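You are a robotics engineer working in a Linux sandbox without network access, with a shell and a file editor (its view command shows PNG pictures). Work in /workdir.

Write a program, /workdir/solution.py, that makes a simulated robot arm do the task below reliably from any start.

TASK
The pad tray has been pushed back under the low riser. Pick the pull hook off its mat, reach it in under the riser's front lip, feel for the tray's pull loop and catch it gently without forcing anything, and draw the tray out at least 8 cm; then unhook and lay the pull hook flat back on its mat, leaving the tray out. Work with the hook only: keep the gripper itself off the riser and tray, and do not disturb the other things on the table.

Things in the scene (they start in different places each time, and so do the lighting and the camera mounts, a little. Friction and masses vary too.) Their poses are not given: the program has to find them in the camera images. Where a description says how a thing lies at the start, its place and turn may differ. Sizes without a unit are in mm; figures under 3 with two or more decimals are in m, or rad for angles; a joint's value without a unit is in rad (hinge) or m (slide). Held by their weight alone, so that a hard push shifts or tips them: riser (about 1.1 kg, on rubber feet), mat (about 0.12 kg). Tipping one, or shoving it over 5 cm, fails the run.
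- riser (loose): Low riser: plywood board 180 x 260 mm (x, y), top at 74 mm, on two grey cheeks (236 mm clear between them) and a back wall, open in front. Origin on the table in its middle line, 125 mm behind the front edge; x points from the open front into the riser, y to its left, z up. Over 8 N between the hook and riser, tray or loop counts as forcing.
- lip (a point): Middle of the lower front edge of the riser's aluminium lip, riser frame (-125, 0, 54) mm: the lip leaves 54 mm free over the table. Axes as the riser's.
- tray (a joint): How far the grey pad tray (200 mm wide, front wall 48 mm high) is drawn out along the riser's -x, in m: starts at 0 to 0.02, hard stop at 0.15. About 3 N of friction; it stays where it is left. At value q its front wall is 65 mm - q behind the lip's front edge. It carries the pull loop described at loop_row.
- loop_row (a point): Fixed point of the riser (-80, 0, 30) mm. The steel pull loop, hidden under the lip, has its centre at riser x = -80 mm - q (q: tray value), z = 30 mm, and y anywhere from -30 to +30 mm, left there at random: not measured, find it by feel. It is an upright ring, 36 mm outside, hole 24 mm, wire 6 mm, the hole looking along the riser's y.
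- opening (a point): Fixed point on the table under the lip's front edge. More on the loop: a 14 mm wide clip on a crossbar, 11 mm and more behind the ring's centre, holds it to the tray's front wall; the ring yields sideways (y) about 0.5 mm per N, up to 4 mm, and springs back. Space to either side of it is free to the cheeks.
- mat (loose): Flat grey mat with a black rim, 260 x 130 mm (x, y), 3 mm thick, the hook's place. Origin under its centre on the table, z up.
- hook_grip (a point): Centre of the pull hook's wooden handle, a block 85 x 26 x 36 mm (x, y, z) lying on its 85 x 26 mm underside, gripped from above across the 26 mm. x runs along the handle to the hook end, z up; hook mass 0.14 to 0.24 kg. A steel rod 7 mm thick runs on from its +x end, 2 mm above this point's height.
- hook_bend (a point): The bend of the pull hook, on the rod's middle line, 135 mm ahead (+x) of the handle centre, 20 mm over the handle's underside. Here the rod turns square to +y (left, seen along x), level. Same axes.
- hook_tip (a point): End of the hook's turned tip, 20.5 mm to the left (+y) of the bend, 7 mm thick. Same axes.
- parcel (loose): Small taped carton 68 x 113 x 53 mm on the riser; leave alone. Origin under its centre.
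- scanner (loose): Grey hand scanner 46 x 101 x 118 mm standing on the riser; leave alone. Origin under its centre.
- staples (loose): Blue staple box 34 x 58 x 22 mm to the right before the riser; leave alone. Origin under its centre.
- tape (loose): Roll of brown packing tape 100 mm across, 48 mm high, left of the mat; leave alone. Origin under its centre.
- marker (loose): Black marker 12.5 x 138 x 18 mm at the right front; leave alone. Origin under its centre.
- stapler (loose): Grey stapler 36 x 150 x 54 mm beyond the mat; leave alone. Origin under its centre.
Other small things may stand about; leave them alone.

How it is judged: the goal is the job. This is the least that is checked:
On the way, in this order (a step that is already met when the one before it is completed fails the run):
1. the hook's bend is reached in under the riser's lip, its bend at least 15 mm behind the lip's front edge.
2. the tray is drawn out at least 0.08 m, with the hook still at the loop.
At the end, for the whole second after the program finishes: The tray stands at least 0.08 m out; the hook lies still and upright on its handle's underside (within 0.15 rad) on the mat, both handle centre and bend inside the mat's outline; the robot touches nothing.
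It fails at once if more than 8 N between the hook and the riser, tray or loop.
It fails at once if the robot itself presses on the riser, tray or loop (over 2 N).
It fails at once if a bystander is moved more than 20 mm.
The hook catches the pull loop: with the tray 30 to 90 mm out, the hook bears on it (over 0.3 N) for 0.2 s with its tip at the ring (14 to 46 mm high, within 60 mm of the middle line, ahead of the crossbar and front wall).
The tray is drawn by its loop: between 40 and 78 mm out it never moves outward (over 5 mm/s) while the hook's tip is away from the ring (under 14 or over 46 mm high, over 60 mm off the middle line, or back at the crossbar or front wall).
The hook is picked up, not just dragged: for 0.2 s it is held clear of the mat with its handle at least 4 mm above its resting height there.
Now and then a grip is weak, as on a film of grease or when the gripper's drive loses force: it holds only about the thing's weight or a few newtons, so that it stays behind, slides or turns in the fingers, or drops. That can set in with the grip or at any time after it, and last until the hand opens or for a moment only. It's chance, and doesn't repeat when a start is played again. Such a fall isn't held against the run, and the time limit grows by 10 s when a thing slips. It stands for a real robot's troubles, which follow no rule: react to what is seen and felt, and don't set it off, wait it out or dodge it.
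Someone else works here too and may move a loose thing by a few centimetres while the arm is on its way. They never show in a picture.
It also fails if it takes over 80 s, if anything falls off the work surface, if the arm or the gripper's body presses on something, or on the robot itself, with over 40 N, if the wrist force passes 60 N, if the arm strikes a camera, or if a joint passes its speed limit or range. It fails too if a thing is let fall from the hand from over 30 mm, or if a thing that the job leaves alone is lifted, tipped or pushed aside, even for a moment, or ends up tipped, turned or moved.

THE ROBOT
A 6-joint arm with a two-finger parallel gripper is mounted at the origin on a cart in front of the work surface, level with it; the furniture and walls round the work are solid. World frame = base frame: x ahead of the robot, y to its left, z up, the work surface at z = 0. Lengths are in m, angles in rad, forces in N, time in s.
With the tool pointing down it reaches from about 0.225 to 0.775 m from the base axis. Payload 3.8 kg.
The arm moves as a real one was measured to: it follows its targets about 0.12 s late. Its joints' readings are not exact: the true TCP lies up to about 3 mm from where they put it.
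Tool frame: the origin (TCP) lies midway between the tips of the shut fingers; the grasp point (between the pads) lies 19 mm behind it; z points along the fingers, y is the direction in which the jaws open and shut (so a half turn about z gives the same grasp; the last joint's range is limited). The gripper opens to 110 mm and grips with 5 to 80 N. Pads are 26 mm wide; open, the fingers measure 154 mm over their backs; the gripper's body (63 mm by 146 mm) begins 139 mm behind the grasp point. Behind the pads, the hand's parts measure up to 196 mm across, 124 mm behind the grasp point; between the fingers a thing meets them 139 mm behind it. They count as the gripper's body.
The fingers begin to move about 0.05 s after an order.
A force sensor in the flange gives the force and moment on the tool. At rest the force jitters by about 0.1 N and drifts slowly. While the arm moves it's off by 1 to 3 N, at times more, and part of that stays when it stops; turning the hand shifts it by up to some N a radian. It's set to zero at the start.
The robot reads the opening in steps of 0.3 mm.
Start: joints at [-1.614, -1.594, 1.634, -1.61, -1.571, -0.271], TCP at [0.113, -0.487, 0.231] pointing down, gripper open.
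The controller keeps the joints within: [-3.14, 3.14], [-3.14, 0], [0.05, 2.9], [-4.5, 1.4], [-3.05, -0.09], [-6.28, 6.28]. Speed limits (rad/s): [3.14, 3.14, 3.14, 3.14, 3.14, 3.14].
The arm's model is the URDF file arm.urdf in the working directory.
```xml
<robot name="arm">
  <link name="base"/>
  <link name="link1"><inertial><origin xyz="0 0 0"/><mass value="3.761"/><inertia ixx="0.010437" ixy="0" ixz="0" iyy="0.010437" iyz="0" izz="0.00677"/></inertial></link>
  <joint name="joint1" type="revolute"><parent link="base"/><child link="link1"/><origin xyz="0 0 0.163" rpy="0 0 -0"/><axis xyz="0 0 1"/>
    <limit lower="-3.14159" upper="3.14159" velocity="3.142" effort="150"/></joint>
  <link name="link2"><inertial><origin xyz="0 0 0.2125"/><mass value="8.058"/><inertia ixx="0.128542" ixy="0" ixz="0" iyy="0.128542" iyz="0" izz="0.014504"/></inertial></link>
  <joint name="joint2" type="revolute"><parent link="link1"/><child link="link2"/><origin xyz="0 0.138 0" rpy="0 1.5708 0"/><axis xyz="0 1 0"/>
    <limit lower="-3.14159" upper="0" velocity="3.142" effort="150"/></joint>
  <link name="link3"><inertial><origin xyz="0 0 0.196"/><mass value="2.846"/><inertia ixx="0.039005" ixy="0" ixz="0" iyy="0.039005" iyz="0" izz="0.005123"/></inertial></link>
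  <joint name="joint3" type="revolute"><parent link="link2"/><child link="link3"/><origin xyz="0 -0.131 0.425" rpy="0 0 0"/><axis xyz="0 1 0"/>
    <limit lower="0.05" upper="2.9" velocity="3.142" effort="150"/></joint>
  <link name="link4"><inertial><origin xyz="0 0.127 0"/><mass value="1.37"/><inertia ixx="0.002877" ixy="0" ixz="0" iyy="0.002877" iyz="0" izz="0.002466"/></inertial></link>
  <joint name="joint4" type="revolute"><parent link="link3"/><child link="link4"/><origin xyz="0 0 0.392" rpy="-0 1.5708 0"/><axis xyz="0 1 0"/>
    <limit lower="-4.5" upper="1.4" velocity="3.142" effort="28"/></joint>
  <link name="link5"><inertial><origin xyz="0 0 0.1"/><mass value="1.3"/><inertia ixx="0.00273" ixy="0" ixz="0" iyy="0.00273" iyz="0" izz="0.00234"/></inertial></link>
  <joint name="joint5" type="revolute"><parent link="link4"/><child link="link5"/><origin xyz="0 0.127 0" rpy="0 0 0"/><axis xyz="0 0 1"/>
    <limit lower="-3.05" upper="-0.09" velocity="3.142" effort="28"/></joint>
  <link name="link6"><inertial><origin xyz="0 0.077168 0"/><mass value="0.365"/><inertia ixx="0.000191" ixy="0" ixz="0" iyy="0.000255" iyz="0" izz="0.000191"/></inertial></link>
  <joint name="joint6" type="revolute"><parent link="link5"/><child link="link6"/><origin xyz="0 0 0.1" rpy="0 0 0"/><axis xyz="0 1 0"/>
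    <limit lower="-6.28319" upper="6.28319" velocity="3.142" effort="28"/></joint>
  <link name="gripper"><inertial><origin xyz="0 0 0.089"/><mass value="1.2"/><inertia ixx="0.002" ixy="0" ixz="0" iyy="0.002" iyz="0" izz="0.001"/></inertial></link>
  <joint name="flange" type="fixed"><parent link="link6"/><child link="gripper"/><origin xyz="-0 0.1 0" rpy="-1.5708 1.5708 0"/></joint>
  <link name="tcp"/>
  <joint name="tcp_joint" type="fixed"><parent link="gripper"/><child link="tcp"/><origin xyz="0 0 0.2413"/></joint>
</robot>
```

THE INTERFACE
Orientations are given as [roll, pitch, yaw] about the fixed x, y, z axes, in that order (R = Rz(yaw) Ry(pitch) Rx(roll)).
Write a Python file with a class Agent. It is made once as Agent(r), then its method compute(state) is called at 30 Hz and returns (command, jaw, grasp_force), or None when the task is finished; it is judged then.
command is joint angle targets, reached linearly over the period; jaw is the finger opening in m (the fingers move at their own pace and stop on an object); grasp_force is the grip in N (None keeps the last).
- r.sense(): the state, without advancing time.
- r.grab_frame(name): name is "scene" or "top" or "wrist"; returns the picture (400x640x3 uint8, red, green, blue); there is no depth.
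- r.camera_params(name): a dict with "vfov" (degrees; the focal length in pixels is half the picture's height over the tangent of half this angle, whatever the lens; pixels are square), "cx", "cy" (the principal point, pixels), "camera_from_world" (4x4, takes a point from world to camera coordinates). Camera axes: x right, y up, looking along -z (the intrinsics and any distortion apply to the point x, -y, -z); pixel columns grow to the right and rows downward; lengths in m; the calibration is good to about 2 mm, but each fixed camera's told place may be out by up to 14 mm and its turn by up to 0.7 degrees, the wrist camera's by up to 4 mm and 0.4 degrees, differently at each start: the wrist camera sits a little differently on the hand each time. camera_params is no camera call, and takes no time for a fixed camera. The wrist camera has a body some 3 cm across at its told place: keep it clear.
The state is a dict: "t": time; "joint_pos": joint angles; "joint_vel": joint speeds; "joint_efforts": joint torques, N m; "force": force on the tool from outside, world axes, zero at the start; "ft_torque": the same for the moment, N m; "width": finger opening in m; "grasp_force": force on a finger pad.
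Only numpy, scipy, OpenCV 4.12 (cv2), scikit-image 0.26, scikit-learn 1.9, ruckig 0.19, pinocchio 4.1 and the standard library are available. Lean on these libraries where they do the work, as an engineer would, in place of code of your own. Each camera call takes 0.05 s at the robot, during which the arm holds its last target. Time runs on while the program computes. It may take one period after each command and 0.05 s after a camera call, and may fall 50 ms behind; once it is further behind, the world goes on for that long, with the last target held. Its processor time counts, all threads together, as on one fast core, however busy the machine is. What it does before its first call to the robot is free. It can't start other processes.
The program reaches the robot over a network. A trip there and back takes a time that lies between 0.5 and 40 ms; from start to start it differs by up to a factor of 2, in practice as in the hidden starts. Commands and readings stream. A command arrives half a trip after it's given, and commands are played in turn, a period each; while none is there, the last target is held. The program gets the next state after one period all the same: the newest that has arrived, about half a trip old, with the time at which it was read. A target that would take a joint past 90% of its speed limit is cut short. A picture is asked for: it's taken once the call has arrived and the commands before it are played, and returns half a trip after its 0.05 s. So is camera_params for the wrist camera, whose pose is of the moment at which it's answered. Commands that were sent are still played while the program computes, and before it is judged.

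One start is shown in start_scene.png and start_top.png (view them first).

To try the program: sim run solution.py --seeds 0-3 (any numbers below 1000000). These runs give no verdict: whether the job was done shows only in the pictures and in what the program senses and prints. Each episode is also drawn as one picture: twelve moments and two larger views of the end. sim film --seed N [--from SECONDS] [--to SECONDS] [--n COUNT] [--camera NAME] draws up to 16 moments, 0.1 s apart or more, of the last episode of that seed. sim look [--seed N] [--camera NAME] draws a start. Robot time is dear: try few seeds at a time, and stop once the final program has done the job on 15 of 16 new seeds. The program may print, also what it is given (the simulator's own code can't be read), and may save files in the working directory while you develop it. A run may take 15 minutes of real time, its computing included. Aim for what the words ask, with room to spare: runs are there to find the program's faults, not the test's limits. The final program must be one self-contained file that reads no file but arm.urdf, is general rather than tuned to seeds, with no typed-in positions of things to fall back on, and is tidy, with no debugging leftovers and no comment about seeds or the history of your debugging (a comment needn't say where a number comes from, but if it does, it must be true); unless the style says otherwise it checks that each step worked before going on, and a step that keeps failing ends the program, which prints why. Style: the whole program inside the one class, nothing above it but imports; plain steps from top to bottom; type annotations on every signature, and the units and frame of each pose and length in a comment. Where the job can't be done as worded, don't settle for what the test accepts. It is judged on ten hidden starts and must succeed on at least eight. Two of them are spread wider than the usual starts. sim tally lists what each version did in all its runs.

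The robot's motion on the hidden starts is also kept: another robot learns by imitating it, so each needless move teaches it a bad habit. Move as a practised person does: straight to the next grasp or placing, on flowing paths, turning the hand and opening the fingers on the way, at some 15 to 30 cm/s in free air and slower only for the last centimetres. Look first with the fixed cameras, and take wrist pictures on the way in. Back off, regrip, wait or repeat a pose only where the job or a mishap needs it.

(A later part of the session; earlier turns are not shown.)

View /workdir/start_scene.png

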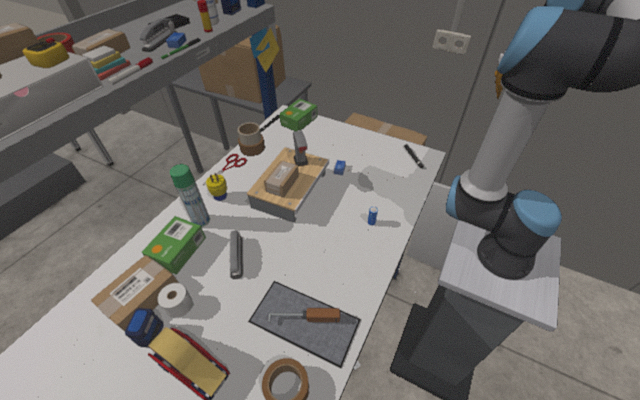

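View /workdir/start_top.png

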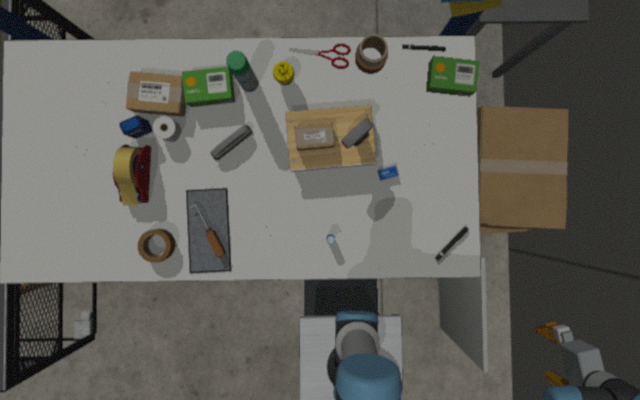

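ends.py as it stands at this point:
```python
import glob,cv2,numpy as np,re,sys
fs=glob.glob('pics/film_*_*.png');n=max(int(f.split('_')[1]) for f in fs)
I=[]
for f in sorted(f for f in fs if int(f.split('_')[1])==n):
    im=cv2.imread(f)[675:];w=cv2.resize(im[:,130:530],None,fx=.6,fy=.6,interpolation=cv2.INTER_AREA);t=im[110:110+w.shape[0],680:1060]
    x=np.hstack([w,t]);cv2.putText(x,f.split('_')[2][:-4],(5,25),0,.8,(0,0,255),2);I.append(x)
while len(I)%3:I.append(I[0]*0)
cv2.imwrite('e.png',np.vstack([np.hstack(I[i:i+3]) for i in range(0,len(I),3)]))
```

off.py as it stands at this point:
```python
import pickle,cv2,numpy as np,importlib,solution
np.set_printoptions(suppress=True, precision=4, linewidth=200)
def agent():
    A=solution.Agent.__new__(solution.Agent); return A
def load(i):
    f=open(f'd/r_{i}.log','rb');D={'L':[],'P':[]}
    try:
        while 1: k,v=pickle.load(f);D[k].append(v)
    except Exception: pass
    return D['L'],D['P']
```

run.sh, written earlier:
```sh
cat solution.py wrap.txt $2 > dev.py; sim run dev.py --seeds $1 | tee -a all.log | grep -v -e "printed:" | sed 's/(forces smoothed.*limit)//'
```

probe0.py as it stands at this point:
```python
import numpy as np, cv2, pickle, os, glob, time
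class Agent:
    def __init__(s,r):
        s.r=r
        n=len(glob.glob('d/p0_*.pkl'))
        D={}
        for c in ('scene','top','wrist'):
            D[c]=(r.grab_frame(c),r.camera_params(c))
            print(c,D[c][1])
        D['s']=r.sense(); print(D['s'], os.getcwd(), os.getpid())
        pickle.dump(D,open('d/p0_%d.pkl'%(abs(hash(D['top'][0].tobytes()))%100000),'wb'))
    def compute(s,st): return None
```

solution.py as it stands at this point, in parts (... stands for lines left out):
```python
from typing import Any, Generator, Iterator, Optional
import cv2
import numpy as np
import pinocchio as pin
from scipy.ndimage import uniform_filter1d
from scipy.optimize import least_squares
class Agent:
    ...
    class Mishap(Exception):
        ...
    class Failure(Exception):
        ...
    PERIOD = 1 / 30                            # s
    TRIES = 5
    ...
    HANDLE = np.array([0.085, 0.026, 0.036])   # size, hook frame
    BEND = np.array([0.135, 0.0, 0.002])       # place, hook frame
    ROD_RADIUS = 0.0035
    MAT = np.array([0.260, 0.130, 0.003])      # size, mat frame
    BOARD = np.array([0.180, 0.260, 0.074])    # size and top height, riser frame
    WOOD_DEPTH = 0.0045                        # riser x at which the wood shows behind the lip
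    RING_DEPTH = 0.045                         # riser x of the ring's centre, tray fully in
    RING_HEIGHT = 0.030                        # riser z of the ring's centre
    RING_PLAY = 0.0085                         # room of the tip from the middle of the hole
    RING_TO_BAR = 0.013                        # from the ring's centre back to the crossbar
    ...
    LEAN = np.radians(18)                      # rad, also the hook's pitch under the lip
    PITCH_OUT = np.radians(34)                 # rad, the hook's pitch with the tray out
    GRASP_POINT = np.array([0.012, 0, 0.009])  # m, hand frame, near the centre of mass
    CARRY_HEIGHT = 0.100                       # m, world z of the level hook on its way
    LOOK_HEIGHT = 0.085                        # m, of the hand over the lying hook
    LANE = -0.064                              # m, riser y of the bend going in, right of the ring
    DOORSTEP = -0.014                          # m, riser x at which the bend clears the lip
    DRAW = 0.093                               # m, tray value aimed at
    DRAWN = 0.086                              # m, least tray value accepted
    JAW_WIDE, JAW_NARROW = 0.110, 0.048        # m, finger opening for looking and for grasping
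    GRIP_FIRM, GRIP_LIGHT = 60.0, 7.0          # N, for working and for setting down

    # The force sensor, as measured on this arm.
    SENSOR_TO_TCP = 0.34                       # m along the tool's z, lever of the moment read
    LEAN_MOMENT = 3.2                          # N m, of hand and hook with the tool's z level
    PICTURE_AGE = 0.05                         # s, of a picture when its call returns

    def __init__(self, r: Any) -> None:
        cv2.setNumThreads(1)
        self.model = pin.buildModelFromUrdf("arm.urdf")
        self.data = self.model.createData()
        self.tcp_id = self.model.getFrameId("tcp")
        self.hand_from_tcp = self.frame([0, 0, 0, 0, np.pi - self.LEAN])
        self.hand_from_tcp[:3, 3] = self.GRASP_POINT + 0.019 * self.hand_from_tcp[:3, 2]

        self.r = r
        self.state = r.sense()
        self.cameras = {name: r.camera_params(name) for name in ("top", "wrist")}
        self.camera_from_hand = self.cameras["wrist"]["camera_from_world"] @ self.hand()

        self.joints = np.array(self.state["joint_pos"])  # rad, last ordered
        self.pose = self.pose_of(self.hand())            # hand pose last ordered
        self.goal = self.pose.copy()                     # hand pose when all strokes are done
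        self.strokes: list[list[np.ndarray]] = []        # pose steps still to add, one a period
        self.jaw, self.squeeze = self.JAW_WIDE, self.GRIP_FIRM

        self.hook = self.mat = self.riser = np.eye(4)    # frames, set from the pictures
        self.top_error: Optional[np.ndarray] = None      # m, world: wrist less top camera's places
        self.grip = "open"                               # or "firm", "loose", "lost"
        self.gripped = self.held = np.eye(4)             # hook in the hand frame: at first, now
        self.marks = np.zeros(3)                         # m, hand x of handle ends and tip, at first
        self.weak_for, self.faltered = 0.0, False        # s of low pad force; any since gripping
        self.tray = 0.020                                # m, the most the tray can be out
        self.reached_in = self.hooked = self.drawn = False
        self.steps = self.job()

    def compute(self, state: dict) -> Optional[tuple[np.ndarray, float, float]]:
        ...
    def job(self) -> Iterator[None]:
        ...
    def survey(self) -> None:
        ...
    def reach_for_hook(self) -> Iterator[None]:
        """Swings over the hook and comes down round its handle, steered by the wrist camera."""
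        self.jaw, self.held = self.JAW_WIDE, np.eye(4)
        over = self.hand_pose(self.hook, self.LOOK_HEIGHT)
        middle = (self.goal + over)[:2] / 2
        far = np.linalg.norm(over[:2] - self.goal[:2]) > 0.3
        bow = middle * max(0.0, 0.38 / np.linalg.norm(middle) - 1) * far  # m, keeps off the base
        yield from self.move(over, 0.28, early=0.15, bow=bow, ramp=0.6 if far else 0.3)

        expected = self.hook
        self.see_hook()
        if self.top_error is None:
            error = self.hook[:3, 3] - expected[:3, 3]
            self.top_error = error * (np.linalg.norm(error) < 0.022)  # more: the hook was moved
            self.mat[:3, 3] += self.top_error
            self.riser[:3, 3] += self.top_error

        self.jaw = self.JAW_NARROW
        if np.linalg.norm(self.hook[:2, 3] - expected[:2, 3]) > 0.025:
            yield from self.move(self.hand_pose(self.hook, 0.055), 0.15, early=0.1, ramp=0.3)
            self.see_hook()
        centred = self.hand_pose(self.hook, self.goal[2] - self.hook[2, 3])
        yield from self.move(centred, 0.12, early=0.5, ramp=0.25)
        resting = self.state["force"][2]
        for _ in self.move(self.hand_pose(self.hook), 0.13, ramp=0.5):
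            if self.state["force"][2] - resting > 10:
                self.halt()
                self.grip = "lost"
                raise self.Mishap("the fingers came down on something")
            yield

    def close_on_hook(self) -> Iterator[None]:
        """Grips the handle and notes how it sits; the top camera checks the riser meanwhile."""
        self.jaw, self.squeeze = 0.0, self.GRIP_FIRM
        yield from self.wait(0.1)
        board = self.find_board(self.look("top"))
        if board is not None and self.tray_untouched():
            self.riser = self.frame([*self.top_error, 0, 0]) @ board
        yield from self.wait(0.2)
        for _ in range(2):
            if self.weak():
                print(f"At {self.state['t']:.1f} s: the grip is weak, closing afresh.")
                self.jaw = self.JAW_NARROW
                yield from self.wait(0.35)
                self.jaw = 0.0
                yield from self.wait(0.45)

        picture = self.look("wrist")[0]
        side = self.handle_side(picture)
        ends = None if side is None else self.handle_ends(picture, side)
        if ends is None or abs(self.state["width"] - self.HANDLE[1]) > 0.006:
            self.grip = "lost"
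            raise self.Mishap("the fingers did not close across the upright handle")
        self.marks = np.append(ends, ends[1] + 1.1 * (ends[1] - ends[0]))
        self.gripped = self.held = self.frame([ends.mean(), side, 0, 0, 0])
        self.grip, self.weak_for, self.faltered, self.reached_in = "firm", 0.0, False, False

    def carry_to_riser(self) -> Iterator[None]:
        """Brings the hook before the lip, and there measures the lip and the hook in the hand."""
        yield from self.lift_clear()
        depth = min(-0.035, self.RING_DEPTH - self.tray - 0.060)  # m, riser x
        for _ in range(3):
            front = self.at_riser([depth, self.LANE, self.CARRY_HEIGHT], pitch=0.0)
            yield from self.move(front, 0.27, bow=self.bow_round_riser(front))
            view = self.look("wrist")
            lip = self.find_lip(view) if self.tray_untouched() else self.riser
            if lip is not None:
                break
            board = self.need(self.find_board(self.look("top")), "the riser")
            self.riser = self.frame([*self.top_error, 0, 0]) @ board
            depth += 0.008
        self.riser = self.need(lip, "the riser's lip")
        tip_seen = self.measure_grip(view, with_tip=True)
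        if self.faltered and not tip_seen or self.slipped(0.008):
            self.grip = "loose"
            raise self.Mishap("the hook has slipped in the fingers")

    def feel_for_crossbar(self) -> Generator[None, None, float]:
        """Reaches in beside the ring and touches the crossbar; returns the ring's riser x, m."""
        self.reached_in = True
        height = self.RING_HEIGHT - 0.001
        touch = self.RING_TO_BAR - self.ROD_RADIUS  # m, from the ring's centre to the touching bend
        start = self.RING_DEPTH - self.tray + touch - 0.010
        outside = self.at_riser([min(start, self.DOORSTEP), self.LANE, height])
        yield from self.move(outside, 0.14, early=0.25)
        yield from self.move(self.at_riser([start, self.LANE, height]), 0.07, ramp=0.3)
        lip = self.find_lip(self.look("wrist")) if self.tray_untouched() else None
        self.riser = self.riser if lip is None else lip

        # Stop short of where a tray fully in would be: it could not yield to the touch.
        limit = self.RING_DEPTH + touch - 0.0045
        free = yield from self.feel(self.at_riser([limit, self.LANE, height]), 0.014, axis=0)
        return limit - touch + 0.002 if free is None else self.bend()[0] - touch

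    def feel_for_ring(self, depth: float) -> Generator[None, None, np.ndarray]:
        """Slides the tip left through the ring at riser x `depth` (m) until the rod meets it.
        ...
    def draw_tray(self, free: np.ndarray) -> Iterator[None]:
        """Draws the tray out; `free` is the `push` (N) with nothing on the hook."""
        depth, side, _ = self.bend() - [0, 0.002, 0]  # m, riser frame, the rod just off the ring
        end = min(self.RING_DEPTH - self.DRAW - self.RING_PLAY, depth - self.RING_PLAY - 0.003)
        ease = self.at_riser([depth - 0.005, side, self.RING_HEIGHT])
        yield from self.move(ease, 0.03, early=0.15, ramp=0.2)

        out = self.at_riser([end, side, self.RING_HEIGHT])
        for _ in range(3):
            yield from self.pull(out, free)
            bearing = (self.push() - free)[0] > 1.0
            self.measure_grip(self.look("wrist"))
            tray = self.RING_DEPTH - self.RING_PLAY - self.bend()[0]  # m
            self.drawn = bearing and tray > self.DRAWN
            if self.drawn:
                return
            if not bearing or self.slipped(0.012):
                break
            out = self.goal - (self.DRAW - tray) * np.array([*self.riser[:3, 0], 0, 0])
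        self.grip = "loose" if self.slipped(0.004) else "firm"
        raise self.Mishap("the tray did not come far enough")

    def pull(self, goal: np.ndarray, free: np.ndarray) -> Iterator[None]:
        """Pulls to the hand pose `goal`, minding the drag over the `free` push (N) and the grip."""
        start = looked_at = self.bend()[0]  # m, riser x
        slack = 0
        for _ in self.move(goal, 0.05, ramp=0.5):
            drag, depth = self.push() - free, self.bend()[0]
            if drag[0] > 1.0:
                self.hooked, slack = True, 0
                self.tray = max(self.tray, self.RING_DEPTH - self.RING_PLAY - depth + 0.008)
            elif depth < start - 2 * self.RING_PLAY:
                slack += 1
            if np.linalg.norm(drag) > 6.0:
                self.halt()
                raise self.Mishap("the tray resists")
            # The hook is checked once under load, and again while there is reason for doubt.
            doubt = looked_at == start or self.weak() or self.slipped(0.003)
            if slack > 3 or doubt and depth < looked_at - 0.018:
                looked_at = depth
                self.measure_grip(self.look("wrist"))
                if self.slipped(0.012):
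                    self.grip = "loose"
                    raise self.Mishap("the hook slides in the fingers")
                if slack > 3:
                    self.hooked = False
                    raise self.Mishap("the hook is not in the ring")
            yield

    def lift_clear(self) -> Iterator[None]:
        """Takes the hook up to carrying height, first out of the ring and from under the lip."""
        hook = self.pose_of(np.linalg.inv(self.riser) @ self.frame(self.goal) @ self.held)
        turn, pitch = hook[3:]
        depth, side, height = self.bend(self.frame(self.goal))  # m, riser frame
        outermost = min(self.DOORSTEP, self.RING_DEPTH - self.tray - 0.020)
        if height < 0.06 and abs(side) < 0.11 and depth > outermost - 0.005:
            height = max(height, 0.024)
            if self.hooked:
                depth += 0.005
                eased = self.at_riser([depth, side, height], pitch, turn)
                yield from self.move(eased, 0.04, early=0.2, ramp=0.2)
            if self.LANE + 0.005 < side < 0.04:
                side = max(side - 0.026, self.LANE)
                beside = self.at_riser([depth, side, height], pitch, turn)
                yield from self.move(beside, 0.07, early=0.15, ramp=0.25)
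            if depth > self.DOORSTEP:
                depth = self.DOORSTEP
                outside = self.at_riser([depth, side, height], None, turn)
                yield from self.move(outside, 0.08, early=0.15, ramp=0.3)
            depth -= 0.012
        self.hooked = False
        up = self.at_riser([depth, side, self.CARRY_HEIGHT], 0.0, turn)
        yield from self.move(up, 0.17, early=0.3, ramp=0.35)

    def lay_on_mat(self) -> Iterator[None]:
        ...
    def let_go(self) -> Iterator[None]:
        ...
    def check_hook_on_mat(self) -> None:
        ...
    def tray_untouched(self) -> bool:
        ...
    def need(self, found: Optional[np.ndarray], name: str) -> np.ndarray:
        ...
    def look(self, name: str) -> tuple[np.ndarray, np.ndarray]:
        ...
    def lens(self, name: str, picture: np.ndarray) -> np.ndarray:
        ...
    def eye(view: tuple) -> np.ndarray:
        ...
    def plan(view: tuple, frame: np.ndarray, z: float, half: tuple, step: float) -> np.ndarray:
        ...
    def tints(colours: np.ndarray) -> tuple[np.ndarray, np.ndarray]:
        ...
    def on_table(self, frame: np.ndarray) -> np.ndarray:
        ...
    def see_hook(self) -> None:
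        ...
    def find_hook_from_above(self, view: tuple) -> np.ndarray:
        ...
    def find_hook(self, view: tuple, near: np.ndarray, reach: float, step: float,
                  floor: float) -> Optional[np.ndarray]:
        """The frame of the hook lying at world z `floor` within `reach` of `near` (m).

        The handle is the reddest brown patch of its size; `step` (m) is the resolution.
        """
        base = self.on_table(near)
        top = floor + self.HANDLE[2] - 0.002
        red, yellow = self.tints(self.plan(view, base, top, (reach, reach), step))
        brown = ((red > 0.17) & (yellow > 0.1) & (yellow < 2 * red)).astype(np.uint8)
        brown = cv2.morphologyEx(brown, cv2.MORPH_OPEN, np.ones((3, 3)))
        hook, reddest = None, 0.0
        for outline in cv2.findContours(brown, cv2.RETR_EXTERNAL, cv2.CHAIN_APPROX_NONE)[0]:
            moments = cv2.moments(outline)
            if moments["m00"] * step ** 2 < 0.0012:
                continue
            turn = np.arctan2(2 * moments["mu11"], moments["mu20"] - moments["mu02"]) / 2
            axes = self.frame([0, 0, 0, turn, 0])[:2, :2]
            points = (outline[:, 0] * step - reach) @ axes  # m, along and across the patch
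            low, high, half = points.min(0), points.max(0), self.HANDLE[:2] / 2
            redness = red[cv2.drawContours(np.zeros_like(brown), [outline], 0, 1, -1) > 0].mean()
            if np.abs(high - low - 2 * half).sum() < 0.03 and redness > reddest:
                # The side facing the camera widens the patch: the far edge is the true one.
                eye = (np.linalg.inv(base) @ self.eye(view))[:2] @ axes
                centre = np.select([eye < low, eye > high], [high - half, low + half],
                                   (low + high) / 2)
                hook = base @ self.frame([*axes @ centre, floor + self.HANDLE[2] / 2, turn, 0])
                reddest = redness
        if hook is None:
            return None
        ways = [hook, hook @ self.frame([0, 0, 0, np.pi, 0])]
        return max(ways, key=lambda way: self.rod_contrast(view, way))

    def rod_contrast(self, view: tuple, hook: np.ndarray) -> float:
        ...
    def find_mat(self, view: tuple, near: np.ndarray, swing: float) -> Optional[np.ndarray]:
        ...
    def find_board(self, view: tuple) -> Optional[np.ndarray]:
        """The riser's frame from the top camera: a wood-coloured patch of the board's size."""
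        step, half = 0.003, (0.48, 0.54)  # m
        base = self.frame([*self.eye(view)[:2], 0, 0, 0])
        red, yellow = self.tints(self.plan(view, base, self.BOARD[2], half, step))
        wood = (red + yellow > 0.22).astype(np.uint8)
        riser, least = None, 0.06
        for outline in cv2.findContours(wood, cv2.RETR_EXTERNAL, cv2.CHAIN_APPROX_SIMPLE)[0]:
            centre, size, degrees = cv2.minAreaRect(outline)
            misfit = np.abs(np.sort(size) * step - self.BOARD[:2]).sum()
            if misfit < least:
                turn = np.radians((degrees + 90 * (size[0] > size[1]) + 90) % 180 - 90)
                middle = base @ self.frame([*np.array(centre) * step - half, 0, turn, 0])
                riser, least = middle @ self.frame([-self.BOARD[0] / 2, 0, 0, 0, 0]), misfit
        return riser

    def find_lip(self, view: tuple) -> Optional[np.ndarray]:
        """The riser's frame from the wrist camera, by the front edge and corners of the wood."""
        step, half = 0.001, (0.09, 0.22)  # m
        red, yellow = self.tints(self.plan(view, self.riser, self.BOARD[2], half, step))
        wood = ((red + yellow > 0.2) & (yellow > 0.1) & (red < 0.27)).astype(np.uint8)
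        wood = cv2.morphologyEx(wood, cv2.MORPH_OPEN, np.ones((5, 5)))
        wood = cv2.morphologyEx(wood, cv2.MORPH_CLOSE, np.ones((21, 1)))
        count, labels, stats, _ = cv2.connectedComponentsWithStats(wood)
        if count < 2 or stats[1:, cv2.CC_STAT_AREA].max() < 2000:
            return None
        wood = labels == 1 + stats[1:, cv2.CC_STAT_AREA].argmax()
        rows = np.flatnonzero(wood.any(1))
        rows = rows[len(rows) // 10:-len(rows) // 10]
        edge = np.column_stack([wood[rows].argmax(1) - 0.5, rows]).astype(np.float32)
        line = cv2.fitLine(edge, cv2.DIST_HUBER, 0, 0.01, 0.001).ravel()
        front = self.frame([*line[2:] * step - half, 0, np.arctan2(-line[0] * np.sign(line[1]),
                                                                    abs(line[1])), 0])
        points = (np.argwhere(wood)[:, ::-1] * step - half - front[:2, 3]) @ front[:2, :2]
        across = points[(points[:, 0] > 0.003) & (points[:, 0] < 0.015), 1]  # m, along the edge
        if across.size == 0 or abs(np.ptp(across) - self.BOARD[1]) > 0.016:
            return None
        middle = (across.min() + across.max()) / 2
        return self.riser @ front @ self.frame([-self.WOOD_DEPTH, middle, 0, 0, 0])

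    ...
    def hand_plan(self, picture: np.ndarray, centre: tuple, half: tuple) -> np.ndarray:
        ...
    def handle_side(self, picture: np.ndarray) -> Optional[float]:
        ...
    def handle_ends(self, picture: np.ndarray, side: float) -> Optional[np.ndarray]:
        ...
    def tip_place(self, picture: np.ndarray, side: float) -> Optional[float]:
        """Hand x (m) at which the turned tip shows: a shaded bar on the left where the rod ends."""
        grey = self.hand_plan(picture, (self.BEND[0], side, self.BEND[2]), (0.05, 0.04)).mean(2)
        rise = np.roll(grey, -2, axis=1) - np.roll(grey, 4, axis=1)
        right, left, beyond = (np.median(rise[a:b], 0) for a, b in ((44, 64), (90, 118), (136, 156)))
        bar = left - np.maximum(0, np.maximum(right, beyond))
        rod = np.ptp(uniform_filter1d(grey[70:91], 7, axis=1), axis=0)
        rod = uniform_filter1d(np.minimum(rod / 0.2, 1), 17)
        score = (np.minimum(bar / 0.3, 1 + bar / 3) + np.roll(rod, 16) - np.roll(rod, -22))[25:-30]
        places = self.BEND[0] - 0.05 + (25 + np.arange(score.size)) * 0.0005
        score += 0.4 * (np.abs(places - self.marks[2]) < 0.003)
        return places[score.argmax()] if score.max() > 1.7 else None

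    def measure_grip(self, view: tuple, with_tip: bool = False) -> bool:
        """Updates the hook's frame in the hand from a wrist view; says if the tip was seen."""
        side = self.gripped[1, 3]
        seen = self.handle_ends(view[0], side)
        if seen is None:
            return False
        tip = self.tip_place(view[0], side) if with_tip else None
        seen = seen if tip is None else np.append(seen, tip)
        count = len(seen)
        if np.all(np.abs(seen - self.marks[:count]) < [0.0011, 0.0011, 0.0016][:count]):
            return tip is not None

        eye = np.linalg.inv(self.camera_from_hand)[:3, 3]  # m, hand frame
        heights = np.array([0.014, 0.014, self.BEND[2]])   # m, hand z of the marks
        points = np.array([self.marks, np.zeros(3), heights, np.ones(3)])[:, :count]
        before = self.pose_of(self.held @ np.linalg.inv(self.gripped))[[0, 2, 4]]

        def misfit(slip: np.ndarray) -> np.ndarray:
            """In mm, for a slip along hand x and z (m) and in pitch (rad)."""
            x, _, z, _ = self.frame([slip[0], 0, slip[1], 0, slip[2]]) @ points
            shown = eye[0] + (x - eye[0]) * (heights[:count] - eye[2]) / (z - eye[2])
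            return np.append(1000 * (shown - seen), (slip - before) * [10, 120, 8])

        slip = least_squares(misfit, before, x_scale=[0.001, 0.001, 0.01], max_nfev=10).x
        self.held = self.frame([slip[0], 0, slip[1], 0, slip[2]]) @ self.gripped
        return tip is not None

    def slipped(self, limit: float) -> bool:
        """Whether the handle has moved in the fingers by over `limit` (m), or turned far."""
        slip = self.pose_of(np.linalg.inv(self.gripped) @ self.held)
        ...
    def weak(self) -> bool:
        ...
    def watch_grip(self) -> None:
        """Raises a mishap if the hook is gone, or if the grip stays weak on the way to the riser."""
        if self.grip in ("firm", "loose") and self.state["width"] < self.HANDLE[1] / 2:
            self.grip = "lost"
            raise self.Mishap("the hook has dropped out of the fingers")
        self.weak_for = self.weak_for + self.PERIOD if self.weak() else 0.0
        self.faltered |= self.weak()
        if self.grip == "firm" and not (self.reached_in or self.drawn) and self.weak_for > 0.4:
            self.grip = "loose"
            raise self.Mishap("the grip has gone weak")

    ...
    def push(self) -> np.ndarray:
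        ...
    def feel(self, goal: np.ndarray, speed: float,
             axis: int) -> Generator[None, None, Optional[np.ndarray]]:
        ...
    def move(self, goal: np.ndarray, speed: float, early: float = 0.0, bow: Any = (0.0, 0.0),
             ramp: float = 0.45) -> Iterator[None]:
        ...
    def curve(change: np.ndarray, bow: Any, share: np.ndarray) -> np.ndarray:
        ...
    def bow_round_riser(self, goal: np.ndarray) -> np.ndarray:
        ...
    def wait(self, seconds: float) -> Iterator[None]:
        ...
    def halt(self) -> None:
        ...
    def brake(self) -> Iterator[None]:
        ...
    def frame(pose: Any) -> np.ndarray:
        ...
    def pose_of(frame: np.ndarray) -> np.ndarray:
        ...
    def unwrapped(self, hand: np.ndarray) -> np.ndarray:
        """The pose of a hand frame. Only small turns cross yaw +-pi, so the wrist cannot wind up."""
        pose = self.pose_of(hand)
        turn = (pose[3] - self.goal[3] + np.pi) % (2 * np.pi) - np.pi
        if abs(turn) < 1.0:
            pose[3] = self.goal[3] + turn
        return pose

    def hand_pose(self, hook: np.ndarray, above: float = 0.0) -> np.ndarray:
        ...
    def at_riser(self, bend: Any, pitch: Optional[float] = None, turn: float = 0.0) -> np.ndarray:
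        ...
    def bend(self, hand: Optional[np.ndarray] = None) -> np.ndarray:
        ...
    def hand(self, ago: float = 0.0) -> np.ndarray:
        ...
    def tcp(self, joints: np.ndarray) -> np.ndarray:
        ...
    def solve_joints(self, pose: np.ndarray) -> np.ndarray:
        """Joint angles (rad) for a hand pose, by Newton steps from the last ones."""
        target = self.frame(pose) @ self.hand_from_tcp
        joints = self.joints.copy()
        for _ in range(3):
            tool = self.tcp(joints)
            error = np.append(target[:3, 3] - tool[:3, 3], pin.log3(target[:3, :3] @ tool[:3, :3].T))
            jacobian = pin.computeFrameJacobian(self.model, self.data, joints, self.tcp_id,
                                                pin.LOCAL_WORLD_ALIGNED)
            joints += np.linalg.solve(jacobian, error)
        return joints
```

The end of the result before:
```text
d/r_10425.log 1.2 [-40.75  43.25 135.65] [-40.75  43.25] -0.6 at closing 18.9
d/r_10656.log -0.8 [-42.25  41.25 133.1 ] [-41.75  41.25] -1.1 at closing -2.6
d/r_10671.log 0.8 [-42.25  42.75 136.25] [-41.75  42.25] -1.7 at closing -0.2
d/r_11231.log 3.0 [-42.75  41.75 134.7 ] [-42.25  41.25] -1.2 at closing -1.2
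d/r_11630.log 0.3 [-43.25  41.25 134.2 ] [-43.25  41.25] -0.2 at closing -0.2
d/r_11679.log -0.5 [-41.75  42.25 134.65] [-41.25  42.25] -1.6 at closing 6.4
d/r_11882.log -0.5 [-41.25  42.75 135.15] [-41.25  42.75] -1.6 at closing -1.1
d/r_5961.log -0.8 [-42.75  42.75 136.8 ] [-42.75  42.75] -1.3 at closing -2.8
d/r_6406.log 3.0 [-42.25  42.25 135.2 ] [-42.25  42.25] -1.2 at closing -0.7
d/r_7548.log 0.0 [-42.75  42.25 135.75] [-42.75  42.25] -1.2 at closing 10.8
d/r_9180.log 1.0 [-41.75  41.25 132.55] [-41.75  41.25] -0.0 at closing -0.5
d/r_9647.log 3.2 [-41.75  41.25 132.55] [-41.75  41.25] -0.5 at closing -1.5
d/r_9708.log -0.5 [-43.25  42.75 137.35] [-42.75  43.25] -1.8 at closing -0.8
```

```bash
cd /workdir; python - <<'E'
s=open('solution.py').read()
def rep(a,b):
    global s
    assert s.count(a)==1,a
    s=s.replace(a,b)
rep("""        self.marks = np.append(ends, ends[1] + 1.1 * (ends[1] - ends[0]))
""","""        tip = ends[1] + (ends[1] - ends[0]) * (self.BEND[0] / self.HANDLE[0] - 0.5)  # m, hand x
        self.marks = np.append(ends, tip)
""")
rep("""        picture = self.look("wrist")[0]
""","""        if abs(self.state["width"] + 0.002 - self.HANDLE[2]) < 0.002:
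            self.jaw = self.JAW_NARROW
            yield from self.wait(0.3)
            raise self.Failure("the hook lies on its side, and the gripper cannot right it")
        picture = self.look("wrist")[0]
""")
rep("did not close across the upright handle","did not close across the handle")
rep("""            raise self.Mishap("the hook has slipped in the fingers")
""","""            raise self.Mishap("the hook has slipped in the fingers")
        if self.bend(self.frame(self.goal))[0] > self.DOORSTEP - 0.008:  # the riser stands nearer
            front = self.at_riser([self.DOORSTEP - 0.016, self.LANE, self.CARRY_HEIGHT], pitch=0.0)
            yield from self.move(front, 0.15, early=0.1, ramp=0.3)
""")
rep("riser, least = None, 0.06","riser, least = None, 0.04")
rep("""        ways = [hook, hook @ self.frame([0, 0, 0, np.pi, 0])]
        return max(ways, key=lambda way: self.rod_contrast(view, way))
""","""        ways = [hook, hook @ self.frame([0, 0, 0, np.pi, 0])]
        scores = [self.rod_contrast(view, way) + 0.03 * way[:3, 0] @ base[:3, 0] for way in ways]
        return ways[int(np.argmax(scores))]
""")
rep("""    PICTURE_AGE = 0.05                         # s, of a picture when its call returns
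""","")
rep("""    TRIES = 5
""","""    PICTURE_AGE = 0.05                         # s, of a picture when its call returns
    TRIES = 5
""")
open('solution.py','w').write(s)
w=open('wrap.txt').read()
w=w.replace("        return o\n    def find_lip","        return o\n    def find_lip")
w=w.replace("        wk=s.grip in","""        ww=s.where()
        if s.grip in('firm','loose') and s.bend()[2]<.085 and abs(s.bend()[1])<.13:
            if s.p0 is None: s.p0=s.push()
            f=np.linalg.norm(s.push()-s.p0); k=(ww+['',''])[2 if 'lift_clear' in ww else 1]; s.pk[k]=round(float(max(s.pk.get(k,0),f)),1)
        if o is None: s.note('peak push',s.pk,'tray<=',round(s.tray,4))
        wk=s.grip in""").replace("s.mx=0","s.p0=None; s.pk={}").replace("st['grasp_force']<45","st['grasp_force']<55")
open('wrap.txt','w').write(w)
j=open('inj.txt').read()
j=j.replace("    def compute(s,st):","""    def watch_grip(s):
        super().watch_grip()
        if s.mode=='mishappull' and not s.done and 'pull' in s.lastw and s.bend()[0]<-.012: s.done=True; s.grip='loose'; raise s.Mishap('INJECTED slide')
    lastw=[]
    def compute(s,st):""").replace("w=s.where(); m=s.mode","w=s.lastw=s.where(); m=s.mode").replace("if s.n>8: s.done=True","if s.n>14: s.done=True").replace("b[0]<(.03 if m=='loosepull' else 0)","b[0]<.02")
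open('inj.txt','w').write(j)
E
echo "{11882:'hookoff',10425:'mishappull',10804:'droppull',9846:'mishappull'}" > modes.txt
bash run.sh 14,26,5,8 inj.txt | grep -v "drawn, pic"; python ends.py
```

View /workdir/e.png

```text
seed 14: ran (26.69 s)
  peaks : {'wrist_N': 13.46, 'joint_speed': 0.34}
    id 11882
    mode hookoff
      3.64 hook moved [-0.0414 -0.028  -0.2589]
    At 5.5 s: the grip is weak, closing afresh.
      9.26 lip [-0.0415  0.0094  0.086 ]
      11.20 lip [0.001 0.001 0.   ]
      12.67 feel 0 True [ 0.0413 -0.0642  0.0288]
      16.83 feel 1 True [0.0317 0.009  0.0298]
      22.62 mat moved [ 0.0271 -0.059   0.     -0.1571 -0.    ]
    Done: the tray is out and the hook is back on its mat.
      25.38 peak push {'feel_for_crossbar': 0.9, 'feel_for_ring': 2.6, 'draw_tray': 4.2, 'lift_clear': 3.4, 'lay_on_mat': 0.5} tray<= 0.0993
seed 26: ran (37.68 s, 0.05 s of it while the program computed)
  peaks : {'wrist_N': 13.02, 'joint_speed': 0.49}
    id 10425
    mode mishappull
      7.28 lip [-0.0019 -0.0068  0.0213]
      8.82 lip [ 0.0019  0.0007 -0.0151]
      9.82 feel 0 True [ 0.0348 -0.0642  0.0288]
      13.39 feel 1 True [ 0.0251 -0.003   0.0298]
    At 14.7 s: INJECTED slide.
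    At 21.6 s: the grip is weak, closing afresh.
      23.77 WEAK 20 ['carry_to_riser']
      23.87 unweak 60 ['carry_to_riser']
      24.54 grip carry_to_riser [-0.0002  0.     -0.0036  0.      0.0116] tip True
      26.14 feel 0 True [-0.006  -0.064   0.0288]
      29.71 feel 1 True [-0.0156 -0.003   0.0299]
    Done: the tray is out and the hook is back on its mat.
      36.38 peak push {'feel_for_crossbar': 1.1, 'feel_for_ring': 2.8, 'draw_tray': 4.4, 'brake': 3.8, 'lift_clear': 3.5, 'lay_on_mat': 0.7} tray<= 0.1
seed 5: ran (23.13 s, 0.05 s of it while the program computed)
  peaks : {'wrist_N': 4.3, 'joint_speed': 0.59}
    id 10804
    mode droppull
      7.67 lip [ 0.0012 -0.0046  0.0104]
      9.22 lip [ 0.      0.     -0.0018]
      11.12 feel 0 True [ 0.0482 -0.064   0.0288]
      16.09 feel 1 True [0.0386 0.025  0.0298]
      17.00 INJECT
      17.10 WEAK 1 ['draw_tray']
      17.32 grip pull [0.0348 0.     0.0014 0.     1.1707] tip False
    At 17.3 s: the hook slides in the fingers.
    At 17.8 s: the hook has dropped out of the fingers.
      17.83 unweak 0 ['brake']
      19.48 hook moved [ 0.002   0.0349 -0.486 ]
    Stopped: the hook lies on its side, and the gripper cannot right it.
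      21.81 peak push {'feel_for_crossbar': 1.6, 'feel_for_ring': 2.3, 'draw_tray': 4.0, 'brake': 1.1, 'lift_clear': 1.0} tray<= 0.0316
seed 8: ran (36.79 s, 0.05 s of it while the program computed)
  peaks : {'wrist_N': 13.38, 'joint_speed': 0.39}
    id 9846
    mode mishappull
      7.47 lip [-0.0018 -0.0008  0.0195]
      9.01 lip [ 0.0001  0.0001 -0.004 ]
      11.11 feel 0 False [ 0.0498 -0.0639  0.0288]
      13.64 feel 1 True [ 0.0424 -0.0228  0.0298]
    At 15.2 s: INJECTED slide.
      26.43 feel 0 True [-0.005  -0.0639  0.0287]
      29.03 feel 1 True [-0.0146 -0.0224  0.0298]
    Done: the tray is out and the hook is back on its mat.
      35.48 peak push {'feel_for_crossbar': 1.3, 'feel_for_ring': 2.2, 'draw_tray': 4.1, 'brake': 3.9, 'lift_clear': 3.7, 'lay_on_mat': 0.9} tray<= 0.0995
4 run
```

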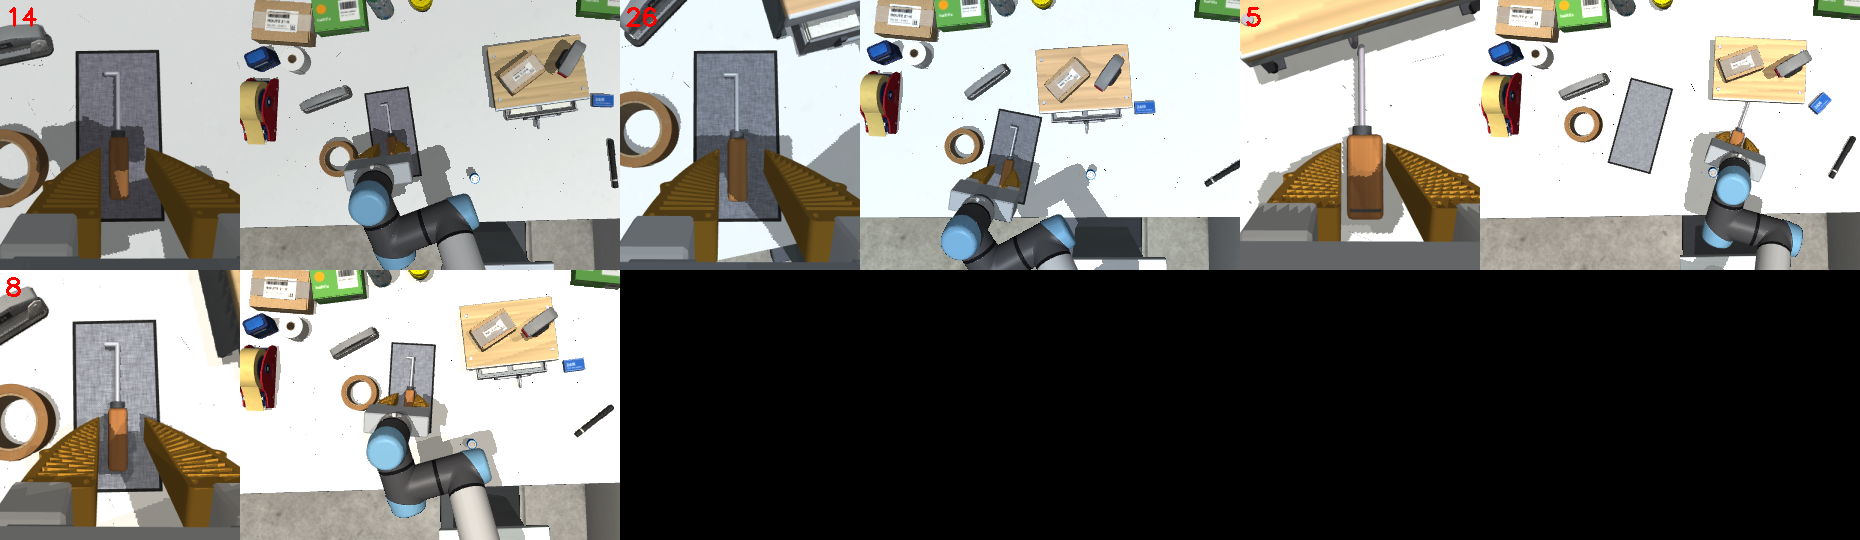

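```bash
cd /workdir; python - <<'E'
s=open('solution.py').read()
def rep(a,b):
    global s
    assert s.count(a)==1,a
    s=s.replace(a,b)
rep("""        slip = least_squares(misfit, before, x_scale=[0.001, 0.001, 0.01], max_nfev=10).x
""","""        most = np.array([0.040, 0.015, 0.3])  # m, m, rad: about what the pads can still hold
        slip = least_squares(misfit, np.clip(before, -most, most), bounds=(-most, most),
                             x_scale=[0.001, 0.001, 0.01], max_nfev=20).x
""")
rep("""        if abs(self.state["width"] + 0.002 - self.HANDLE[2]) < 0.002:
""","""        width = self.state["width"] + 0.002  # m, with the give of the pads
        if abs(width - self.HANDLE[2]) < 0.002:
""")
rep('abs(self.state["width"] - self.HANDLE[1]) > 0.006','abs(width - self.HANDLE[1]) > 0.004')
rep("""        start = self.RING_DEPTH - self.tray + touch - 0.010
""","""        start = self.RING_DEPTH - self.tray + touch - 0.010  # m, riser x, short of any touch
""")
rep("""        height = self.RING_HEIGHT - 0.001
""","""        height = self.RING_HEIGHT - 0.001  # m, riser z
""")
rep("""        limit = self.RING_DEPTH + touch - 0.0045
""","""        limit = self.RING_DEPTH + touch - 0.0045  # m, riser x
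""")
rep("""        # Stop short of where a tray fully in would be: it could not yield to the touch.
""","""        # Stop just short of a tray that is fully in, as that could not yield to the touch.
        # If nothing is felt by then, it stands within those last millimetres.
""")
rep("""        end = min(self.RING_DEPTH - self.DRAW - self.RING_PLAY, depth - self.RING_PLAY - 0.003)
""","""        end = min(self.RING_DEPTH - self.DRAW, depth - 0.003) - self.RING_PLAY  # m, riser x
""")
rep("""        outermost = min(self.DOORSTEP, self.RING_DEPTH - self.tray - 0.020)
""","""        outermost = min(self.DOORSTEP, self.RING_DEPTH - self.tray - 0.020)  # m, riser x
""")
rep("""        turn, pitch = hook[3:]
""","""        turn, pitch = hook[3:]  # rad, riser frame
""")
rep("""        resting = self.state["force"][2]
""","""        resting = self.state["force"][2]  # N, world z
""")
rep("""        top = floor + self.HANDLE[2] - 0.002
""","""        top = floor + self.HANDLE[2] - 0.002  # m, world z
""")
rep("""        front = self.frame([*line[2:] * step - half, 0, np.arctan2(-line[0] * np.sign(line[1]),
                                                                    abs(line[1])), 0])
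""","""        turn = np.arctan2(-line[0] * np.sign(line[1]), abs(line[1]))
        front = self.frame([*line[2:] * step - half, 0, turn, 0])  # in the riser frame so far
""")
rep("""        if self.faltered and not tip_seen or self.slipped(0.008):""","""        if (self.faltered and not tip_seen) or self.slipped(0.008):""")
rep("if slack > 3 or doubt and depth < looked_at - 0.018:","if slack > 3 or (doubt and depth < looked_at - 0.018):")
rep("""            error = np.append(target[:3, 3] - tool[:3, 3], pin.log3(target[:3, :3] @ tool[:3, :3].T))
""","""            error = np.append((target - tool)[:3, 3], pin.log3(target[:3, :3] @ tool[:3, :3].T))
""")
rep("""        right, left, beyond = (np.median(rise[a:b], 0) for a, b in ((44, 64), (90, 118), (136, 156)))
""","""        strips = (44, 64), (90, 118), (136, 156)  # rows; the rod runs along row 80
        right, left, beyond = (np.median(rise[first:last], axis=0) for first, last in strips)
""")
rep("The pose of a hand frame. Only small turns cross yaw +-pi, so the wrist cannot wind up.","The pose of a hand frame. Only small turns cross yaw +-pi: the wrist cannot wind up.")
rep("Raises a mishap if the hook is gone, or if the grip stays weak on the way to the riser.","Raises a mishap if the hook is gone, or the grip stays weak on the way to the riser.")
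rep("        self.reached_in = self.hooked = self.drawn = False\n","        self.reached_in = self.hooked = self.drawn = False  # how far the job has come\n")
open('solution.py','w').write(s)
E
awk 'length>101{print FNR": "length}' solution.py; sed -n 105,345p solution.py
python - <<'E'
from off import *
import time
A=agent();L,P=load(9180);A.cameras=P[0]['cams'];A.camera_from_hand=P[0]['cfh']
for p in P:
    if p['who'] in('carry_to_riser','pull','draw_tray'):
        A.marks=p['marks'];A.gripped=A.held=p['gripped'];t=time.process_time();A.measure_grip(p['view'],p['who'][0]=='c');print(p['who'],A.pose_of(np.linalg.inv(A.gripped)@A.held),time.process_time()-t)
E
```

```text
        self.strokes = [stroke for stroke in self.strokes if stroke]
        self.joints = self.solve_joints(self.pose)
        return self.joints, self.jaw, self.squeeze

    # ------------------------------------------------------------------ the job

    def job(self) -> Iterator[None]:
        """The steps in order. After a mishap it goes on from wherever things then stand."""
        self.survey()
        for _ in range(self.TRIES):
            try:
                if self.grip == "loose":
                    self.measure_grip(self.look("wrist"))
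                    yield from self.lay_on_mat()
                    yield from self.let_go()
                if self.grip == "lost":
                    yield from self.let_go()
                if self.grip == "open":
                    yield from self.reach_for_hook()
                    yield from self.close_on_hook()
                if not self.drawn:
                    yield from self.carry_to_riser()
                    ring_depth = yield from self.feel_for_crossbar()
                    free = yield from self.feel_for_ring(ring_depth)
                    yield from self.draw_tray(free)
                yield from self.lay_on_mat()
                yield from self.let_go()
                self.check_hook_on_mat()
                print("Done: the tray is out and the hook is back on its mat.")
                return
            except self.Mishap as mishap:
                print(f"At {self.state['t']:.1f} s: {mishap}.")
                yield from self.brake()
        raise self.Failure(f"{self.TRIES} tries went wrong, for the reasons above")

    def survey(self) -> None:
        """Finds the hook, mat and riser roughly, with the top camera."""
        view = self.look("top")
        self.hook = self.find_hook_from_above(view)
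        middle = self.hook @ self.frame([0.045, 0, 0, 0, 0])  # halfway along the hook
        self.mat = self.need(self.find_mat(view, middle, np.pi / 2), "the mat")
        self.riser = self.need(self.find_board(view), "the riser")

    def reach_for_hook(self) -> Iterator[None]:
        """Swings over the hook and comes down round its handle, steered by the wrist camera."""
        self.jaw, self.held = self.JAW_WIDE, np.eye(4)
        over = self.hand_pose(self.hook, self.LOOK_HEIGHT)
        middle = (self.goal + over)[:2] / 2
        far = np.linalg.norm(over[:2] - self.goal[:2]) > 0.3
        bow = middle * max(0.0, 0.38 / np.linalg.norm(middle) - 1) * far  # m, keeps off the base
        yield from self.move(over, 0.28, early=0.15, bow=bow, ramp=0.6 if far else 0.3)

        expected = self.hook
        self.see_hook()
        if self.top_error is None:
            error = self.hook[:3, 3] - expected[:3, 3]
            self.top_error = error * (np.linalg.norm(error) < 0.022)  # more: the hook was moved
            self.mat[:3, 3] += self.top_error
            self.riser[:3, 3] += self.top_error

        self.jaw = self.JAW_NARROW
        if np.linalg.norm(self.hook[:2, 3] - expected[:2, 3]) > 0.025:
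            yield from self.move(self.hand_pose(self.hook, 0.055), 0.15, early=0.1, ramp=0.3)
            self.see_hook()
        centred = self.hand_pose(self.hook, self.goal[2] - self.hook[2, 3])
        yield from self.move(centred, 0.12, early=0.5, ramp=0.25)
        resting = self.state["force"][2]  # N, world z
        for _ in self.move(self.hand_pose(self.hook), 0.13, ramp=0.5):
            if self.state["force"][2] - resting > 10:
                self.halt()
                self.grip = "lost"
                raise self.Mishap("the fingers came down on something")
            yield

    def close_on_hook(self) -> Iterator[None]:
        """Grips the handle and notes how it sits; the top camera checks the riser meanwhile."""
        self.jaw, self.squeeze = 0.0, self.GRIP_FIRM
        yield from self.wait(0.1)
        board = self.find_board(self.look("top"))
        if board is not None and self.tray_untouched():
            self.riser = self.frame([*self.top_error, 0, 0]) @ board
        yield from self.wait(0.2)
        for _ in range(2):
            if self.weak():
                print(f"At {self.state['t']:.1f} s: the grip is weak, closing afresh.")
                self.jaw = self.JAW_NARROW
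                yield from self.wait(0.35)
                self.jaw = 0.0
                yield from self.wait(0.45)

        width = self.state["width"] + 0.002  # m, with the give of the pads
        if abs(width - self.HANDLE[2]) < 0.002:
            self.jaw = self.JAW_NARROW
            yield from self.wait(0.3)
            raise self.Failure("the hook lies on its side, and the gripper cannot right it")
        picture = self.look("wrist")[0]
        side = self.handle_side(picture)
        ends = None if side is None else self.handle_ends(picture, side)
        if ends is None or abs(width - self.HANDLE[1]) > 0.004:
            self.grip = "lost"
            raise self.Mishap("the fingers did not close across the handle")
        tip = ends[1] + (ends[1] - ends[0]) * (self.BEND[0] / self.HANDLE[0] - 0.5)  # m, hand x
        self.marks = np.append(ends, tip)
        self.gripped = self.held = self.frame([ends.mean(), side, 0, 0, 0])
        self.grip, self.weak_for, self.faltered, self.reached_in = "firm", 0.0, False, False

    def carry_to_riser(self) -> Iterator[None]:
        """Brings the hook before the lip, and there measures the lip and the hook in the hand."""
        yield from self.lift_clear()
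        depth = min(-0.035, self.RING_DEPTH - self.tray - 0.060)  # m, riser x
        for _ in range(3):
            front = self.at_riser([depth, self.LANE, self.CARRY_HEIGHT], pitch=0.0)
            yield from self.move(front, 0.27, bow=self.bow_round_riser(front))
            view = self.look("wrist")
            lip = self.find_lip(view) if self.tray_untouched() else self.riser
            if lip is not None:
                break
            board = self.need(self.find_board(self.look("top")), "the riser")
            self.riser = self.frame([*self.top_error, 0, 0]) @ board
            depth += 0.008
        self.riser = self.need(lip, "the riser's lip")
        tip_seen = self.measure_grip(view, with_tip=True)
        if (self.faltered and not tip_seen) or self.slipped(0.008):
            self.grip = "loose"
            raise self.Mishap("the hook has slipped in the fingers")
        if self.bend(self.frame(self.goal))[0] > self.DOORSTEP - 0.008:  # the riser stands nearer
            front = self.at_riser([self.DOORSTEP - 0.016, self.LANE, self.CARRY_HEIGHT], pitch=0.0)
            yield from self.move(front, 0.15, early=0.1, ramp=0.3)

    def feel_for_crossbar(self) -> Generator[None, None, float]:
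        """Reaches in beside the ring and touches the crossbar; returns the ring's riser x, m."""
        self.reached_in = True
        height = self.RING_HEIGHT - 0.001  # m, riser z
        touch = self.RING_TO_BAR - self.ROD_RADIUS  # m, from the ring's centre to the touching bend
        start = self.RING_DEPTH - self.tray + touch - 0.010  # m, riser x, short of any touch
        outside = self.at_riser([min(start, self.DOORSTEP), self.LANE, height])
        yield from self.move(outside, 0.14, early=0.25)
        yield from self.move(self.at_riser([start, self.LANE, height]), 0.07, ramp=0.3)
        lip = self.find_lip(self.look("wrist")) if self.tray_untouched() else None
        self.riser = self.riser if lip is None else lip

        # Stop just short of a tray that is fully in, as that could not yield to the touch.
        # If nothing is felt by then, it stands within those last millimetres.
        limit = self.RING_DEPTH + touch - 0.0045  # m, riser x
        free = yield from self.feel(self.at_riser([limit, self.LANE, height]), 0.014, axis=0)
        return limit - touch + 0.002 if free is None else self.bend()[0] - touch

    def feel_for_ring(self, depth: float) -> Generator[None, None, np.ndarray]:
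        """Slides the tip left through the ring at riser x `depth` (m) until the rod meets it.

        Returns the `push` read just before, with the hook free.
        """
        beside = self.at_riser([depth, self.LANE, self.RING_HEIGHT])
        yield from self.move(beside, 0.05, early=0.1, ramp=0.25)
        free = yield from self.feel(self.at_riser([depth, 0.036, self.RING_HEIGHT]), 0.020, axis=1)
        if free is None:
            raise self.Mishap("the ring was not felt")
        return free

    def draw_tray(self, free: np.ndarray) -> Iterator[None]:
        """Draws the tray out; `free` is the `push` (N) with nothing on the hook."""
        depth, side, _ = self.bend() - [0, 0.002, 0]  # m, riser frame, the rod just off the ring
        end = min(self.RING_DEPTH - self.DRAW, depth - 0.003) - self.RING_PLAY  # m, riser x
        ease = self.at_riser([depth - 0.005, side, self.RING_HEIGHT])
        yield from self.move(ease, 0.03, early=0.15, ramp=0.2)

        out = self.at_riser([end, side, self.RING_HEIGHT])
        for _ in range(3):
            yield from self.pull(out, free)
            bearing = (self.push() - free)[0] > 1.0
            self.measure_grip(self.look("wrist"))
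            tray = self.RING_DEPTH - self.RING_PLAY - self.bend()[0]  # m
            self.drawn = bearing and tray > self.DRAWN
            if self.drawn:
                return
            if not bearing or self.slipped(0.012):
                break
            out = self.goal - (self.DRAW - tray) * np.array([*self.riser[:3, 0], 0, 0])
        self.grip = "loose" if self.slipped(0.004) else "firm"
        raise self.Mishap("the tray did not come far enough")

    def pull(self, goal: np.ndarray, free: np.ndarray) -> Iterator[None]:
        """Pulls to the hand pose `goal`, minding the drag over the `free` push (N) and the grip."""
        start = looked_at = self.bend()[0]  # m, riser x
        slack = 0
        for _ in self.move(goal, 0.05, ramp=0.5):
            drag, depth = self.push() - free, self.bend()[0]
            if drag[0] > 1.0:
                self.hooked, slack = True, 0
                self.tray = max(self.tray, self.RING_DEPTH - self.RING_PLAY - depth + 0.008)
            elif depth < start - 2 * self.RING_PLAY:
                slack += 1
            if np.linalg.norm(drag) > 6.0:
                self.halt()
                raise self.Mishap("the tray resists")
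            # The hook is checked once under load, and again while there is reason for doubt.
            doubt = looked_at == start or self.weak() or self.slipped(0.003)
            if slack > 3 or (doubt and depth < looked_at - 0.018):
                looked_at = depth
                self.measure_grip(self.look("wrist"))
                if self.slipped(0.012):
                    self.grip = "loose"
                    raise self.Mishap("the hook slides in the fingers")
                if slack > 3:
                    self.hooked = False
                    raise self.Mishap("the hook is not in the ring")
            yield

    def lift_clear(self) -> Iterator[None]:
        """Takes the hook up to carrying height, first out of the ring and from under the lip."""
        hook = self.pose_of(np.linalg.inv(self.riser) @ self.frame(self.goal) @ self.held)
        turn, pitch = hook[3:]  # rad, riser frame
        depth, side, height = self.bend(self.frame(self.goal))  # m, riser frame
        outermost = min(self.DOORSTEP, self.RING_DEPTH - self.tray - 0.020)  # m, riser x
        if height < 0.06 and abs(side) < 0.11 and depth > outermost - 0.005:
            height = max(height, 0.024)
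            if self.hooked:
                depth += 0.005
                eased = self.at_riser([depth, side, height], pitch, turn)
                yield from self.move(eased, 0.04, early=0.2, ramp=0.2)
            if self.LANE + 0.005 < side < 0.04:
                side = max(side - 0.026, self.LANE)
                beside = self.at_riser([depth, side, height], pitch, turn)
                yield from self.move(beside, 0.07, early=0.15, ramp=0.25)
            if depth > self.DOORSTEP:
                depth = self.DOORSTEP
                outside = self.at_riser([depth, side, height], None, turn)
                yield from self.move(outside, 0.08, early=0.15, ramp=0.3)
            depth -= 0.012
        self.hooked = False
        up = self.at_riser([depth, side, self.CARRY_HEIGHT], 0.0, turn)
        yield from self.move(up, 0.17, early=0.3, ramp=0.35)

    def lay_on_mat(self) -> Iterator[None]:
        """Carries the hook to the middle of the mat and sets it down by feel."""
        yield from self.lift_clear()
        if self.mat[:3, 0] @ self.frame(self.goal)[:3, 0] < 0:
            self.mat = self.mat @ self.frame([0, 0, 0, np.pi, 0])
        place = self.frame([-0.048, 0, self.MAT[2] + self.HANDLE[2] / 2, 0, 0])  # mat frame
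        over = self.hand_pose(self.mat @ place, self.CARRY_HEIGHT - place[2, 3])
        yield from self.move(over, 0.27, early=0.05, bow=self.bow_round_riser(over))
carry_to_riser [ 0.  0.  0.  0. -0.] 0.0041794610000001065
pull [ 0.  0.  0.  0. -0.] 0.0006570299999999474
pull [ 0.  0.  0.  0. -0.] 0.0005561499999999775
carry_to_riser [ 0.0013  0.     -0.002   0.     -0.0093] 0.004676922000000028
pull [ 0.0014  0.     -0.0019  0.     -0.0111] 0.002467260999999832
draw_tray [ 0.0014  0.     -0.0019  0.     -0.0111] 0.0022391909999999182
```

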